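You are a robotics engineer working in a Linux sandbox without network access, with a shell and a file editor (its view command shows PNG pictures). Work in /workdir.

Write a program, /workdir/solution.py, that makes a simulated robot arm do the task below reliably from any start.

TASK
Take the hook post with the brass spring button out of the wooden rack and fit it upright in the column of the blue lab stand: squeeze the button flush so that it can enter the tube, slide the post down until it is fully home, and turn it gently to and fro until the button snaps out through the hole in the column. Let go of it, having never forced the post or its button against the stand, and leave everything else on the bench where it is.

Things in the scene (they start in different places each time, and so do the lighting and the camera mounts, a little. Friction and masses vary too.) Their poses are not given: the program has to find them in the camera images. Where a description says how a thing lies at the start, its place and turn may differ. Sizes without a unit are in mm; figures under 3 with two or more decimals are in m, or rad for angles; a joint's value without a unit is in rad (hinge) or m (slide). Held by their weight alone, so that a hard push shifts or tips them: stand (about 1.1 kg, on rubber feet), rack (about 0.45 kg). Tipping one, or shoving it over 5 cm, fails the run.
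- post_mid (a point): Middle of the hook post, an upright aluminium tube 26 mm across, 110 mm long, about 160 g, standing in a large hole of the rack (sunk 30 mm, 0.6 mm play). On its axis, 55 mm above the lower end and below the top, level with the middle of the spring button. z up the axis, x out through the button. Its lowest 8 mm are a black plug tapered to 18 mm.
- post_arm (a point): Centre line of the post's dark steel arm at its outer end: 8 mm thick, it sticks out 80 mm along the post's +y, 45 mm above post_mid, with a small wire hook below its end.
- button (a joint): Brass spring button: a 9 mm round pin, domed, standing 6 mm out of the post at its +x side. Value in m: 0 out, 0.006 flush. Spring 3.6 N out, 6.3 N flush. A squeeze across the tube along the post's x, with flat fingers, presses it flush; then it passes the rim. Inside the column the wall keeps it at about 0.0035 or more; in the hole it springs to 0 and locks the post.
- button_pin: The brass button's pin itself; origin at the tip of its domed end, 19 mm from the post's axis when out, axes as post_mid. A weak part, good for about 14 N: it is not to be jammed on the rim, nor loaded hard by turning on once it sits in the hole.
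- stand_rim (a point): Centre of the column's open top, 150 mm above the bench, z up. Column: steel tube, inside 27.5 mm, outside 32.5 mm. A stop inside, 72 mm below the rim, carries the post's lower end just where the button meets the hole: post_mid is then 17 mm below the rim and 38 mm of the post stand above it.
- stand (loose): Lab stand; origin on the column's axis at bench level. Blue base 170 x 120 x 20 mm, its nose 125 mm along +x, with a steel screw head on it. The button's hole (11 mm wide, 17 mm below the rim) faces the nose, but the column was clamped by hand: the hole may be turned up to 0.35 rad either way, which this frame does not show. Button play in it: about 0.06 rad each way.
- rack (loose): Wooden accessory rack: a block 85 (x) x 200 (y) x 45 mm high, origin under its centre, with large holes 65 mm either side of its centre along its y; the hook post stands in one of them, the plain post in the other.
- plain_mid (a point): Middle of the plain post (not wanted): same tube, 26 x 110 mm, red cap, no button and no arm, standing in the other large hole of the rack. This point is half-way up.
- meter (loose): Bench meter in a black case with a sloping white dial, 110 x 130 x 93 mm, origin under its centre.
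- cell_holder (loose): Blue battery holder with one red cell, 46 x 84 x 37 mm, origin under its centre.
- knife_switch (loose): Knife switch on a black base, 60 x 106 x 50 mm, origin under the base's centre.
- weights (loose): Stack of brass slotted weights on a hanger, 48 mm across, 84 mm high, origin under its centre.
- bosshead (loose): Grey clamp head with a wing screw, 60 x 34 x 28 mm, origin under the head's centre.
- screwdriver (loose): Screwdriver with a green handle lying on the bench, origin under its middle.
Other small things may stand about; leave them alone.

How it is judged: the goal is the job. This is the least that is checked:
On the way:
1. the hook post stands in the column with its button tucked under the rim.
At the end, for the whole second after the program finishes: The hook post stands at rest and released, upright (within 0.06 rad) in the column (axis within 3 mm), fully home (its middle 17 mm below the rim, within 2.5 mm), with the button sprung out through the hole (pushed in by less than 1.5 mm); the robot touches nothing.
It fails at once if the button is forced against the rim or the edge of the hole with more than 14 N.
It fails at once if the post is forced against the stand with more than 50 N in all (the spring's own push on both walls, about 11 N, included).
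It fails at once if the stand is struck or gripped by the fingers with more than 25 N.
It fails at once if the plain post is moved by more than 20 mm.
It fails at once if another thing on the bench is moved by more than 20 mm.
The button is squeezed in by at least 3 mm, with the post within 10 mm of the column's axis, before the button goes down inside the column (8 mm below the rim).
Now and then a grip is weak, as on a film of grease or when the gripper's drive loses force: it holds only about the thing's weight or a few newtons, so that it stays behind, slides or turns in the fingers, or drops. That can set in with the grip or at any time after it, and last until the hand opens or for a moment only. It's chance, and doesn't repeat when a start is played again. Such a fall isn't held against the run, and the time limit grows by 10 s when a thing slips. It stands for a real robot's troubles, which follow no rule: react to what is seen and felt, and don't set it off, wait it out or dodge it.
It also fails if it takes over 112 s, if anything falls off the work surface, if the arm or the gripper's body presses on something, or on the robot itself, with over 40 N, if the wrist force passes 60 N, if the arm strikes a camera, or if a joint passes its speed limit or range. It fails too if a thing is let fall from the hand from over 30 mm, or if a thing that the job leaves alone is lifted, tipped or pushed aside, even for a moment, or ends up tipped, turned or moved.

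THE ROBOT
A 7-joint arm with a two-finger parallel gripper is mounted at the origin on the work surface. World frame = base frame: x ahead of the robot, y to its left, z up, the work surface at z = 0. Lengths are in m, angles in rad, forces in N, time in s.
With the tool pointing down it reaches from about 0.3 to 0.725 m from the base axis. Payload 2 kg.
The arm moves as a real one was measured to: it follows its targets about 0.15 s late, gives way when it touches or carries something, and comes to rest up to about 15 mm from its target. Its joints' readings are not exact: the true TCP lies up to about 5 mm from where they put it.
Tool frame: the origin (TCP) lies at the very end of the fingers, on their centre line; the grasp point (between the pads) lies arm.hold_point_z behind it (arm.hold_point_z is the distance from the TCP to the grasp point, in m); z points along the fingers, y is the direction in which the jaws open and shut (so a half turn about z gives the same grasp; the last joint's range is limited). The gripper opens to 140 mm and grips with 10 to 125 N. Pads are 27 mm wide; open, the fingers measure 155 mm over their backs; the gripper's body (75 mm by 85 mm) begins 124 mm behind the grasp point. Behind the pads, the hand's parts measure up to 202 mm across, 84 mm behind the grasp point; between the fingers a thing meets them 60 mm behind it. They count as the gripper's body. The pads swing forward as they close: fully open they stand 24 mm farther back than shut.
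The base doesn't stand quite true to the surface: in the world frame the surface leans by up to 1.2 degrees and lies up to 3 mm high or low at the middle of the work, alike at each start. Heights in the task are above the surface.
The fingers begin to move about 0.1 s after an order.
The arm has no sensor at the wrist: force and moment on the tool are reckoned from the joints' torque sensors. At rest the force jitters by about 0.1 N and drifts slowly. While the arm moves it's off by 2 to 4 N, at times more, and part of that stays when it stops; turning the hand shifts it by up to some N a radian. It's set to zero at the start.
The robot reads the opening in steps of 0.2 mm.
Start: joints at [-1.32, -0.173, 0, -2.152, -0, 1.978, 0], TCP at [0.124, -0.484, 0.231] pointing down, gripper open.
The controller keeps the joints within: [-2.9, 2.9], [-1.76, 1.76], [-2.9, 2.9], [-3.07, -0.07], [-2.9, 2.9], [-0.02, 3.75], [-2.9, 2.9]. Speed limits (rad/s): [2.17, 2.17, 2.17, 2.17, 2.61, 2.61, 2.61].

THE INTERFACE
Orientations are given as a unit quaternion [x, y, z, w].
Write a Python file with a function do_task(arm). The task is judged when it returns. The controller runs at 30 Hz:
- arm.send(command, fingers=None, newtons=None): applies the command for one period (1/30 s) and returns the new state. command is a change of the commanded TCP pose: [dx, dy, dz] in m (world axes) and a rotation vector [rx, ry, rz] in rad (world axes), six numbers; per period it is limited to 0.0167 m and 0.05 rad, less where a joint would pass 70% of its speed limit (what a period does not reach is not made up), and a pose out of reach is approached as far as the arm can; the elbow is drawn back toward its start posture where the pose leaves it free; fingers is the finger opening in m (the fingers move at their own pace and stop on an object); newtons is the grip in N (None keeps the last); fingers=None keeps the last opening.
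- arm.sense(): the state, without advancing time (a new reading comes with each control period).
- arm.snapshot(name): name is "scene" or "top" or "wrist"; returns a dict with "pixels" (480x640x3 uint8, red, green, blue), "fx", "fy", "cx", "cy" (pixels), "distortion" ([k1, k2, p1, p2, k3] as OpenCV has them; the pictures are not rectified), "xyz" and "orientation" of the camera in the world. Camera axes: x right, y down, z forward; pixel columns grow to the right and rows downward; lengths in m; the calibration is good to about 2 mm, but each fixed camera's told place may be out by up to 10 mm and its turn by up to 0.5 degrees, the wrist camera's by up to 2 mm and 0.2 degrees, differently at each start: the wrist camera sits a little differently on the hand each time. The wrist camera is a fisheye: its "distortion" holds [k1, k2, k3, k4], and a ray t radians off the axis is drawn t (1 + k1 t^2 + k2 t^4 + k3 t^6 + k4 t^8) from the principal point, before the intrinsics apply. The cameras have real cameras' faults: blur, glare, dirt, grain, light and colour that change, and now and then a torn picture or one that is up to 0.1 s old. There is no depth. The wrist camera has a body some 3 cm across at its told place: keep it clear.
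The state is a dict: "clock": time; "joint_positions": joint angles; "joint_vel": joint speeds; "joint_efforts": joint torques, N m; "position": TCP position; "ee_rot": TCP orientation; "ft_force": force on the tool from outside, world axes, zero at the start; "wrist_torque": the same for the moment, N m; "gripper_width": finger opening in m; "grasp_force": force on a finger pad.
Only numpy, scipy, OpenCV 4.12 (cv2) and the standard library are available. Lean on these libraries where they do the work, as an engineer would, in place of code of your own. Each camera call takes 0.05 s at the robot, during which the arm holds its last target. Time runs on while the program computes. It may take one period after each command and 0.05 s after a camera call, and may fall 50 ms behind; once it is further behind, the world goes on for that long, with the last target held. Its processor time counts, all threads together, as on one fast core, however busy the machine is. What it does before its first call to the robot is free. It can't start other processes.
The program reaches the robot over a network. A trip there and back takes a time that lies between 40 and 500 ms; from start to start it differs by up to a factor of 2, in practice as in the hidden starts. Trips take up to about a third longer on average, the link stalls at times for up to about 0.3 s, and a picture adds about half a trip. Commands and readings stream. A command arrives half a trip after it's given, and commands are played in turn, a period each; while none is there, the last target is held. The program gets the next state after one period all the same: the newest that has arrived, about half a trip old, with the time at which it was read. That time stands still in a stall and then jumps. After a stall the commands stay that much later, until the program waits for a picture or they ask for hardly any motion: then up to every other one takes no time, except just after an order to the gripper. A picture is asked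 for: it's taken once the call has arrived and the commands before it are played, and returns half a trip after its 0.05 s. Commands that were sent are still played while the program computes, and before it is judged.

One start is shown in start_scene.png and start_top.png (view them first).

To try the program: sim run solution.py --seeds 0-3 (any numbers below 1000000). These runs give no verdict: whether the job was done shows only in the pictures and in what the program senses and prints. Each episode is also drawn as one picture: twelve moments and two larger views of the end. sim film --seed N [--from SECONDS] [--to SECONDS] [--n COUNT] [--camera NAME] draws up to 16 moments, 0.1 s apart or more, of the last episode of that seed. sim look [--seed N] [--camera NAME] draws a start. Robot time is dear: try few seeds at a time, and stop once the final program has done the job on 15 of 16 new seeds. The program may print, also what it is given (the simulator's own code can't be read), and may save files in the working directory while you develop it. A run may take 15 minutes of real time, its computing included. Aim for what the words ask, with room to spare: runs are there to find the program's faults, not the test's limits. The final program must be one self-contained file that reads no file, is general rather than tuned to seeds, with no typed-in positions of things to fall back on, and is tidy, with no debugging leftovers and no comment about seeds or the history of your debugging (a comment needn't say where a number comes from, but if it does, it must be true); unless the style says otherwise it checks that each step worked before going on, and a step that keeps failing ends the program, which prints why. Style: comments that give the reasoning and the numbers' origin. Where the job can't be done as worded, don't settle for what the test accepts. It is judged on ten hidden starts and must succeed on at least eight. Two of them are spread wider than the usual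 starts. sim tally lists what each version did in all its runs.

View /workdir/start_scene.png

View /workdir/start_top.png

```bash
cd /workdir; ls -la; sim --help; sim run --help; sim film --help; sim look --help; nproc; python3 -V
```

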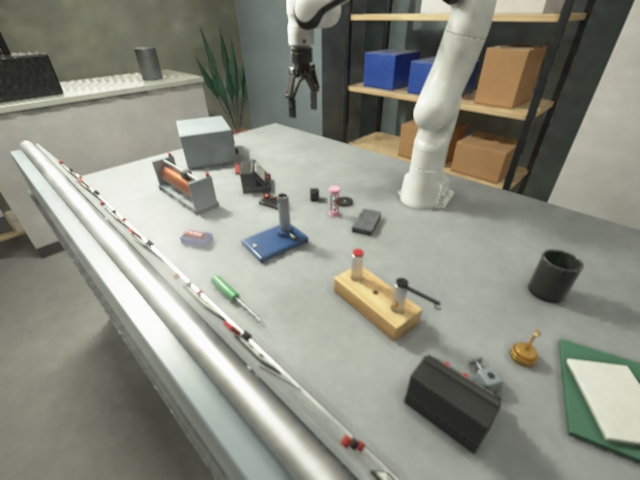

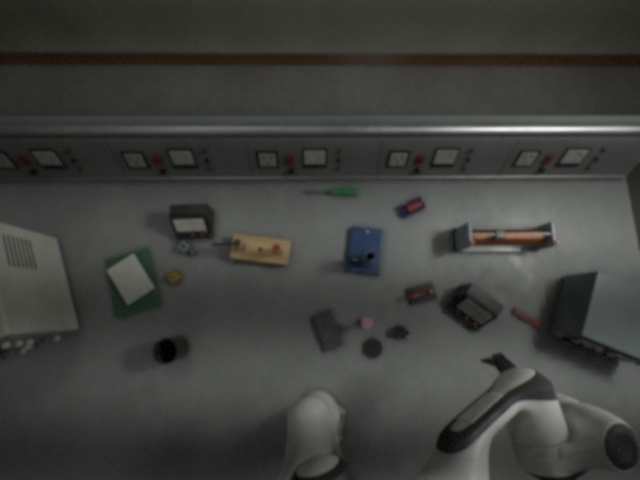

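```text
total 660
drwxr-xr-x  3 agent agent   4096 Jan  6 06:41 .
drwxr-xr-x 23 root  root    4096 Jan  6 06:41 ..
drwxr-xr-x  2 agent agent   4096 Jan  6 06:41 pics
-rw-r--r--  1 agent agent 322290 Jan  1  1970 start_scene.png
-rw-r--r--  1 agent agent 339701 Jan  1  1970 start_top.png
usage: sim [-h] {run,look,film,tally} ...

positional arguments:
  {run,look,film,tally}

options:
  -h, --help            show this help message and exit
usage: sim run [-h] [--seeds SEEDS] [--film] program

positional arguments:
  program

options:
  -h, --help     show this help message and exit
  --seeds SEEDS
  --film
usage: sim film [-h] [--seed SEED] [--from START] [--to STOP] [--n N]
                [--camera CAMERA]

options:
  -h, --help       show this help message and exit
  --seed SEED
  --from START
  --to STOP
  --n N
  --camera CAMERA
usage: sim look [-h] [--seed SEED] [--camera CAMERA]

options:
  -h, --help       show this help message and exit
  --seed SEED
  --camera CAMERA
4
Python 3.13.15
```

```bash
cd /workdir; for s in 0 1 2 3 4 5; do sim look --seed $s --camera top; sim look --seed $s --camera scene; done; sim look --seed 0 --camera wrist; ls pics; sim tally; python3 -c "import matplotlib, PIL; print('ok')"; pip list 2>/dev/null
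```

```text
picture: /workdir/pics/look_1.png
picture: /workdir/pics/look_2.png
picture: /workdir/pics/look_3.png
picture: /workdir/pics/look_4.png
picture: /workdir/pics/look_5.png
picture: /workdir/pics/look_6.png
picture: /workdir/pics/look_7.png
picture: /workdir/pics/look_8.png
picture: /workdir/pics/look_9.png
picture: /workdir/pics/look_10.png
picture: /workdir/pics/look_11.png
picture: /workdir/pics/look_12.png
picture: /workdir/pics/look_13.png
look_1.png
look_10.png
look_11.png
look_12.png
look_13.png
look_2.png
look_3.png
look_4.png
look_5.png
look_6.png
look_7.png
look_8.png
look_9.png
no runs yet
Traceback (most recent call last):
  File "<string>", line 1, in <module>
    import matplotlib, PIL; print('ok')
    ^^^^^^^^^^^^^^^^^^^^^^
ModuleNotFoundError: No module named 'matplotlib'
```

```bash
cd /workdir; python3 -c "
import cv2,numpy as np
for k,n in ((1,'top'),(2,'scene')):
    im=[cv2.imread(f'pics/look_{k+2*i}.png') for i in range(6)]
    print(im[0].shape)
    cv2.imwrite(f'm_{n}.png',np.vstack([np.hstack(im[:3]),np.hstack(im[3:])]))
"
```

View /workdir/m_top.png

View /workdir/m_scene.png

View /workdir/pics/look_13.png

```text
(480, 640, 3)
(480, 640, 3)
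```

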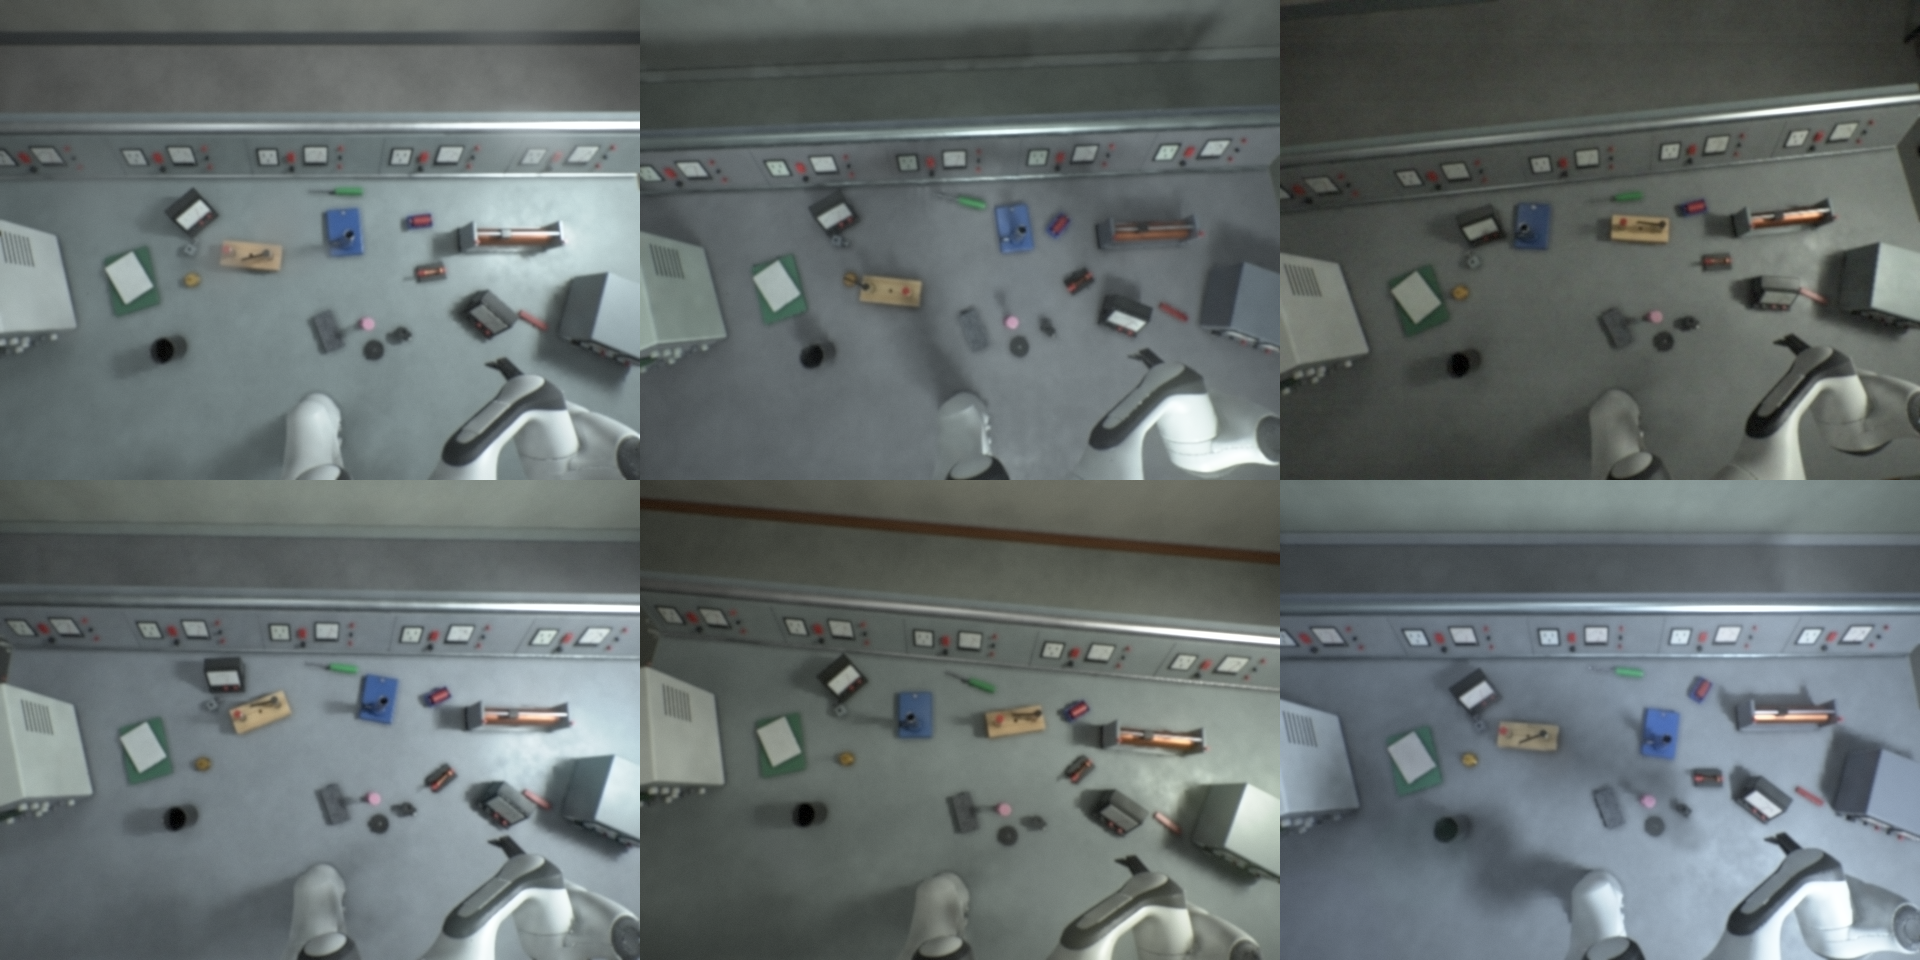

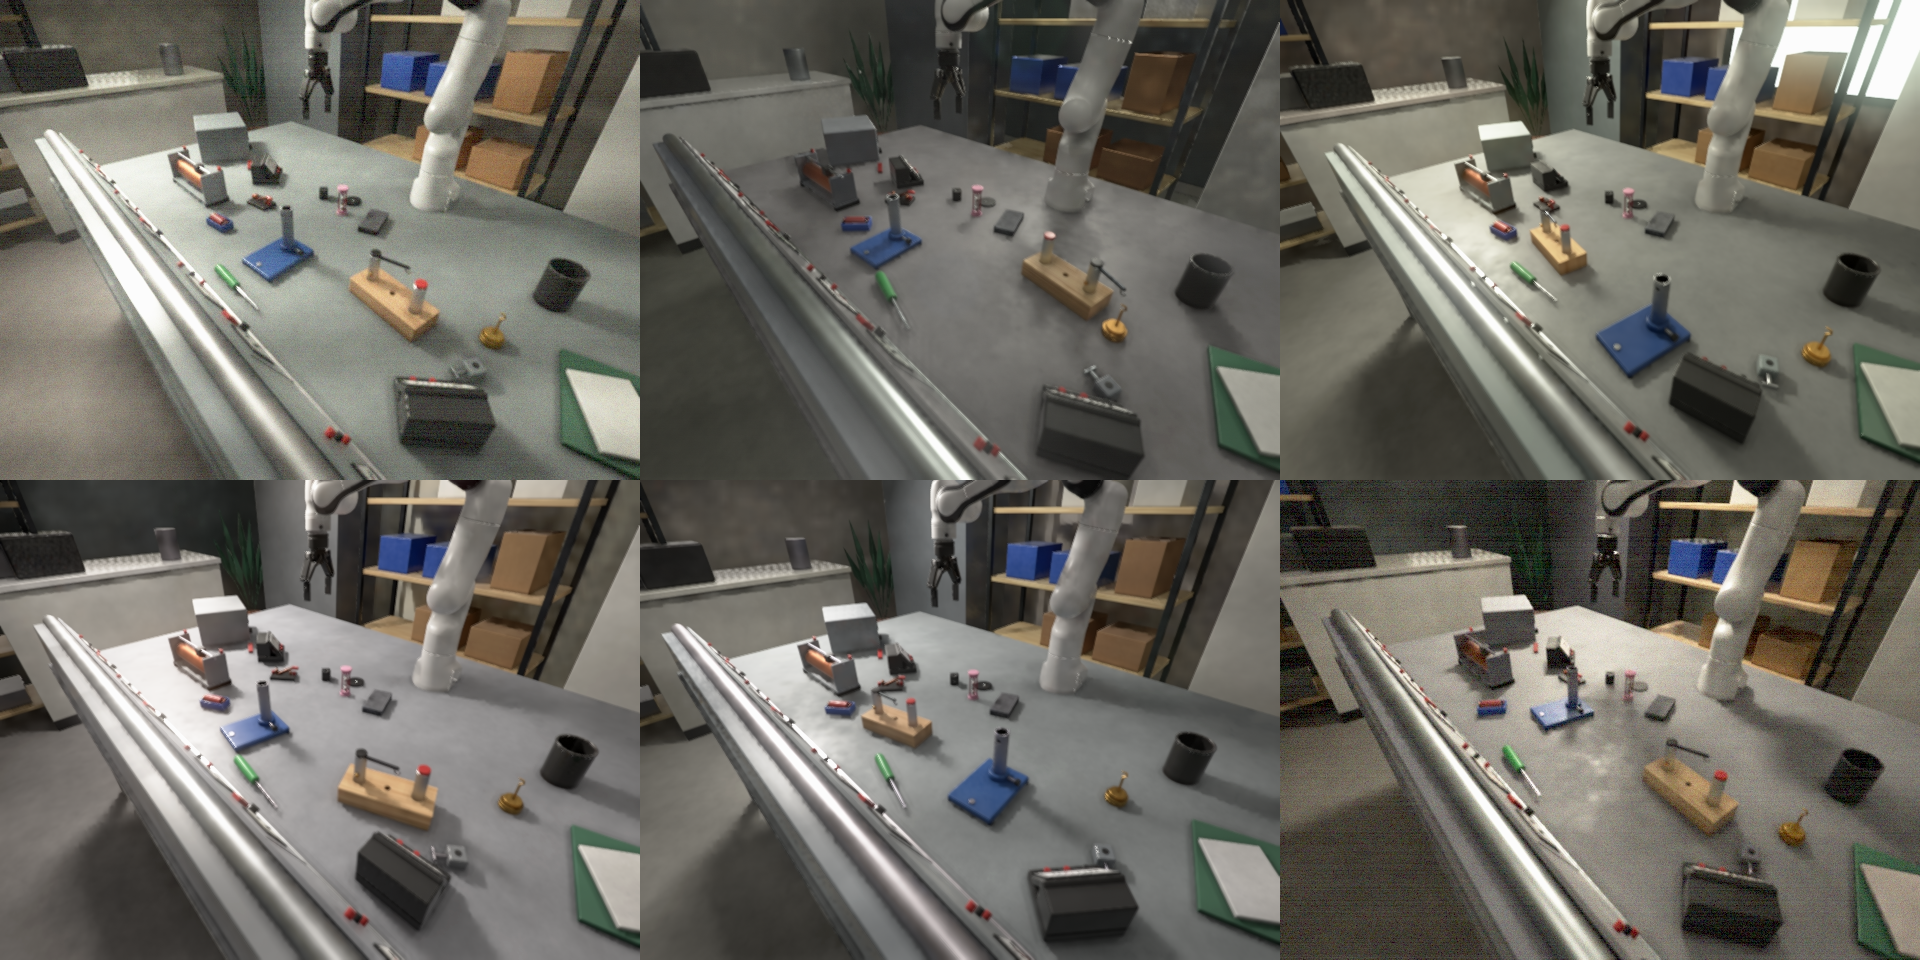

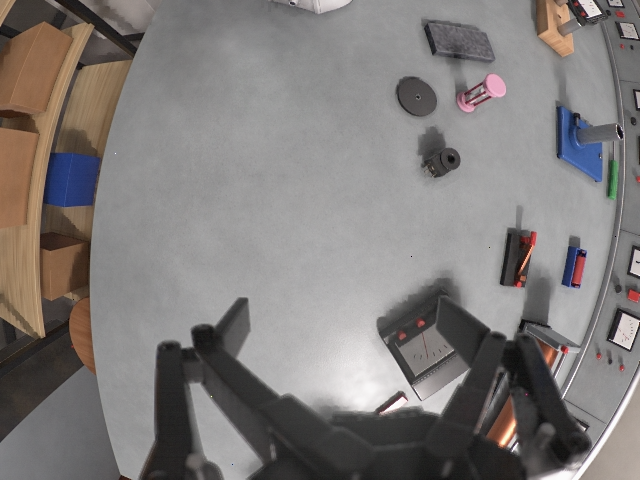

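```bash
mkdir -p /workdir/dev /workdir/data; cd /workdir; cat > dev/ex1.py <<'EOF'
import numpy as np, cv2, pickle, time, os
from scipy.spatial.transform import Rotation as R
def down(yaw): return R.from_euler('z',yaw)*R.from_euler('x',np.pi)
def ortho(s,z,res=0.002):
    xs=np.arange(0.25,0.85,res); ys=np.arange(-0.5,0.5,res)
    X,Y=np.meshgrid(xs,ys,indexing='ij'); P=np.stack([X,Y,np.full_like(X,z)],-1).reshape(-1,3)
    pc=R.from_quat(s['orientation']).inv().apply(P-np.array(s['xyz']))
    K=np.array([[s['fx'],0,s['cx']],[0,s['fy'],s['cy']],[0,0,1]])
    m1=cv2.projectPoints(pc,np.zeros(3),np.zeros(3),K,np.array(s['distortion']))[0].reshape(*X.shape,2).astype('f4')
    return cv2.remap(s['pixels'],m1,None,cv2.INTER_LINEAR),xs,ys
def big(mask,xs,ys):
    mask=cv2.morphologyEx(mask.astype('u1'),cv2.MORPH_CLOSE,np.ones((9,9)))
    n,l,st,c=cv2.connectedComponentsWithStats(mask); k=1+np.argmax(st[1:,4])
    return np.array([xs[int(c[k,1])],ys[int(c[k,0])]])
def do_task(arm):
    log=[];snaps=[]
    s=arm.sense(); print(s, arm.hold_point_z, [a for a in dir(arm) if a[0]!='_'])
    tp=np.array(s['position']); tr=R.from_quat(s['ee_rot'])
    def send(c,**k):
        nonlocal tp,tr
        st=arm.send(list(c),**k); tp=tp+c[:3]; tr=R.from_rotvec(c[3:])*tr
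        log.append((dict(st),tp.copy(),tr.as_quat())); return st
    def hold(t,**k):
        for i in range(int(t*30)): send(np.zeros(6),**k)
    def move(p,r,v=0.25,w=0.9):
        d=np.array(p)-tp; a=(r*tr.inv()).as_rotvec()
        n=int(max(np.linalg.norm(d)/v,np.linalg.norm(a)/w,0.3)*30*1.5)
        u=np.linspace(0,1,n+1); u=3*u*u-2*u**3
        for k in np.diff(u): send(np.r_[d*k,a*k])
    def snap(n,tag):
        t0=arm.sense()['clock']; x=arm.snapshot(n); snaps.append((tag,n,dict(x),dict(arm.sense()))); print(tag,n,t0,arm.sense()['clock'],np.round(arm.sense()['position']-tp,4), np.round((R.from_quat(arm.sense()['ee_rot'])*tr.inv()).as_rotvec(),4),np.round(arm.sense()['ft_force'],2)); return x
    top=snap('top','start'); snap('scene','start'); w=snap('wrist','start')
    for t in snaps: print({k:v for k,v in t[2].items() if k!='pixels'})
    im,xs,ys=ortho(top,0.03); f=im.astype('f4'); f/=np.median(f.reshape(-1,3),0)
    r,g,b=f[...,0],f[...,1],f[...,2]
    stand=big(b>1.5*r+0.05,xs,ys); rack=big((r>1.3*b)&(g>1.12*b)&(r>g),xs,ys); print(stand,rack)
    for name,c,z in (('rack',rack,0.20),('stand',stand-[0.04,0],0.22)):
        move([*c,z+0.05],down(np.pi/2)); hold(1); snap('wrist',name+'_hi')
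        move([*c,z-0.04],down(np.pi/2)); hold(1); snap('wrist',name+'_lo')
        move([c[0],c[1]-0.07,z-0.04],down(np.pi/2)); hold(1); snap('wrist',name+'_lo2')
        move([c[0],c[1]+0.07,z-0.04],down(np.pi/2)); hold(1); snap('wrist',name+'_lo3')
        move([c[0]+0.05,c[1],z-0.04],down(0)); hold(1); snap('wrist',name+'_y0')
        move([c[0],c[1],z-0.04],down(-np.pi/2)); hold(1); snap('wrist',name+'_ym')
        move([c[0],c[1],z+0.05],down(0))
    for f in (0.06,0.04,0.026,0.0):
        hold(1.5,fingers=f,newtons=30); snap('wrist','f%.3f'%f)
    snap('scene','end');snap('top','end')
    for ax in (0,1,2):
        for sg in (1,-1):
            for i in range(60): 
                c=np.zeros(6); c[ax]=sg*0.005/30; send(c)
            hold(0.7)
    pickle.dump((log,snaps),open('/workdir/data/ex1_%d.pkl'%len(os.listdir('/workdir/data')),'wb'))
EOF
time sim run dev/ex1.py --seeds 0; ls data
```

```text
seed 0: ran (68.35 s, 0.11 s of it while the program computed)
  peaks (forces smoothed over 0.04 s; joint_speed as a share of its limit): {'wrist_N': 3.22, 'joint_speed': 0.47}
  printed:
    {'clock': 0.0, 'joint_positions': array([-1.32000271e+00, -1.69326429e-01, -1.71857075e-05, -2.15088467e+00,
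           -2.28342879e-07,  1.97841738e+00,  4.66004435e-06]), 'joint_vel': array([-1.01430501e-03, -6.65434167e-04, -7.16703770e-04,  3.15704227e-05,
            7.10503864e-04,  1.53067349e-03,  2.99057503e-04]), 'joint_efforts': array([ 4.69984184e-01, -2.63814646e+01,  4.79786521e-01,  2.43663712e+01,
            6.68062908e-01,  2.65496767e+00,  1.61135831e-03]), 'position': array([ 0.1240701 , -0.4843274 ,  0.22954596]), 'ee_rot': array([ 0.78998383, -0.61312566, -0.00123979, -0.00096393]), 'ft_force': array([0., 0., 0.]), 'wrist_torque': array([-0.00150987, -0.00097664, -0.00227108]), 'grasp_force': 0.0, 'gripper_width': 0.13999999999999999} 0.0188 ['MotionError', 'hold_point_z', 'send', 'sense', 'snapshot']
    start top 0.0 0.1917 [ 0. -0.  0.] [-0. -0.  0.] [-0.03 -0.06  0.1 ]
    start scene 0.1917 0.475 [-0. -0. -0.] [-0. -0. -0.] [-0.07 -0.21 -0.01]
    start wrist 0.475 0.7333 [-0. -0. -0.] [ 0. -0.  0.] [-0.09 -0.12  0.02]
    {'fx': 350.08, 'fy': 350.08, 'cx': 318.3, 'cy': 240.22, 'distortion': array([0., 0., 0., 0., 0.]), 'xyz': array([3.66056245e-01, 1.04503136e-03, 1.23617841e+00]), 'orientation': array([-0.7009765 ,  0.70764919, -0.06525226,  0.06005597])}
    {'fx': 327.9555555555555, 'fy': 327.9555555555555, 'cx': 319.5, 'cy': 239.5, 'distortion': array([-0.0058,  0.0002,  0.    ,  0.    ,  0.    ]), 'xyz': array([1.02812991, 0.51053149, 0.57257126]), 'orientation': array([ 0.31592817,  0.82447799, -0.43366751, -0.17988309])}
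    {'fx': 299.088, 'fy': 299.17600000000004, 'cx': 316.976, 'cy': 273.46, 'distortion': array([-0.02293,  0.00081, -0.00123, -0.00019]), 'xyz': array([ 0.08748048, -0.4159333 ,  0.4520191 ]), 'orientation': array([0.98579598, 0.12393812, 0.01430692, 0.11243193])}
    [ 0.62  -0.104] [0.528 0.214]
    rack_hi wrist 6.675 6.95 [ 0.0015  0.0043 -0.0019] [ 0.0204 -0.0129 -0.0197] [ -4.68 -12.34  -1.53]
    rack_lo wrist 8.475 8.7583 [-0.0032  0.0018 -0.0018] [ 0.0046  0.0231 -0.0143] [ -3.74 -11.48  -0.83]
    rack_lo2 wrist 10.1917 10.45 [-0.0025 -0.0007 -0.001 ] [-0.0062  0.0269 -0.0075] [ -4.93 -14.32  -0.73]
    rack_lo3 wrist 12.2917 12.5583 [-0.0005  0.0029 -0.0021] [ 0.0189 -0.0026  0.0148] [ -4.56 -12.01  -1.47]
    rack_y0 wrist 16.1667 16.4333 [ 0.0039 -0.0019 -0.001 ] [-0.0043 -0.0282  0.0242] [-9.09 -4.35 -0.69]
    rack_ym wrist 20.025 20.2917 [ 0.0033  0.0002 -0.0025] [-0.01    0.0108  0.0211] [ 1.78  0.04 -1.28]
    stand_hi wrist 26.4917 26.7667 [ 0.0016 -0.0023 -0.0019] [-0.0105 -0.0144 -0.0146] [ -5.26 -13.36   1.02]
    stand_lo wrist 28.3 28.7667 [-0.0032 -0.002  -0.0015] [-0.0058  0.0242 -0.0128] [ -5.98 -12.61  -0.71]
    stand_lo2 wrist 30.15 30.6333 [-0.0065 -0.0003 -0.0011] [-0.0033  0.0144 -0.0045] [ -4.37 -12.39  -1.83]
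    stand_lo3 wrist 32.4667 32.7417 [-0.0014  0.0023 -0.0014] [0.0138 0.0254 0.0176] [-4.290e+00 -1.282e+01  1.000e-02]
    stand_y0 wrist 36.3417 36.6083 [ 0.0021 -0.0031 -0.0011] [-0.0134 -0.0209  0.023 ] [-9.01 -4.45 -0.92]
    stand_ym wrist 40.2083 40.4833 [ 0.0014 -0.0007 -0.0018] [0.0006 0.0183 0.0198] [ 1.    1.72 -0.17]
    f0.060 wrist 44.5833 44.8583 [ 0.0072  0.0017 -0.0034] [ 0.0058 -0.0206 -0.0186] [-8.17 -2.58 -0.72]
    f0.040 wrist 46.3583 46.6333 [ 0.0072  0.0017 -0.0034] [ 0.0058 -0.0205 -0.0186] [-8.21 -2.67 -0.75]
    f0.026 wrist 48.1333 48.4083 [ 0.0072  0.0017 -0.0034] [ 0.0058 -0.0205 -0.0185] [-8.22 -2.59 -0.77]
    f0.000 wrist 49.9083 50.175 [ 0.0072  0.0017 -0.0034] [ 0.0058 -0.0205 -0.0185] [-8.12 -2.57 -0.74]
    end scene 50.175 50.4417 [ 0.0072  0.0017 -0.0034] [ 0.0058 -0.0205 -0.0185] [-8.08 -2.56 -0.67]
    end top 50.4417 50.7 [ 0.0072  0.0017 -0.0034] [ 0.0058 -0.0205 -0.0185] [-8.1  -2.55 -0.65]
seed 0 drawn, picture: /workdir/pics/film_1_0.png
1 run
ex1_0.pkl

real	1m1.089s
user	0m0.021s
sys	0m0.014s
```

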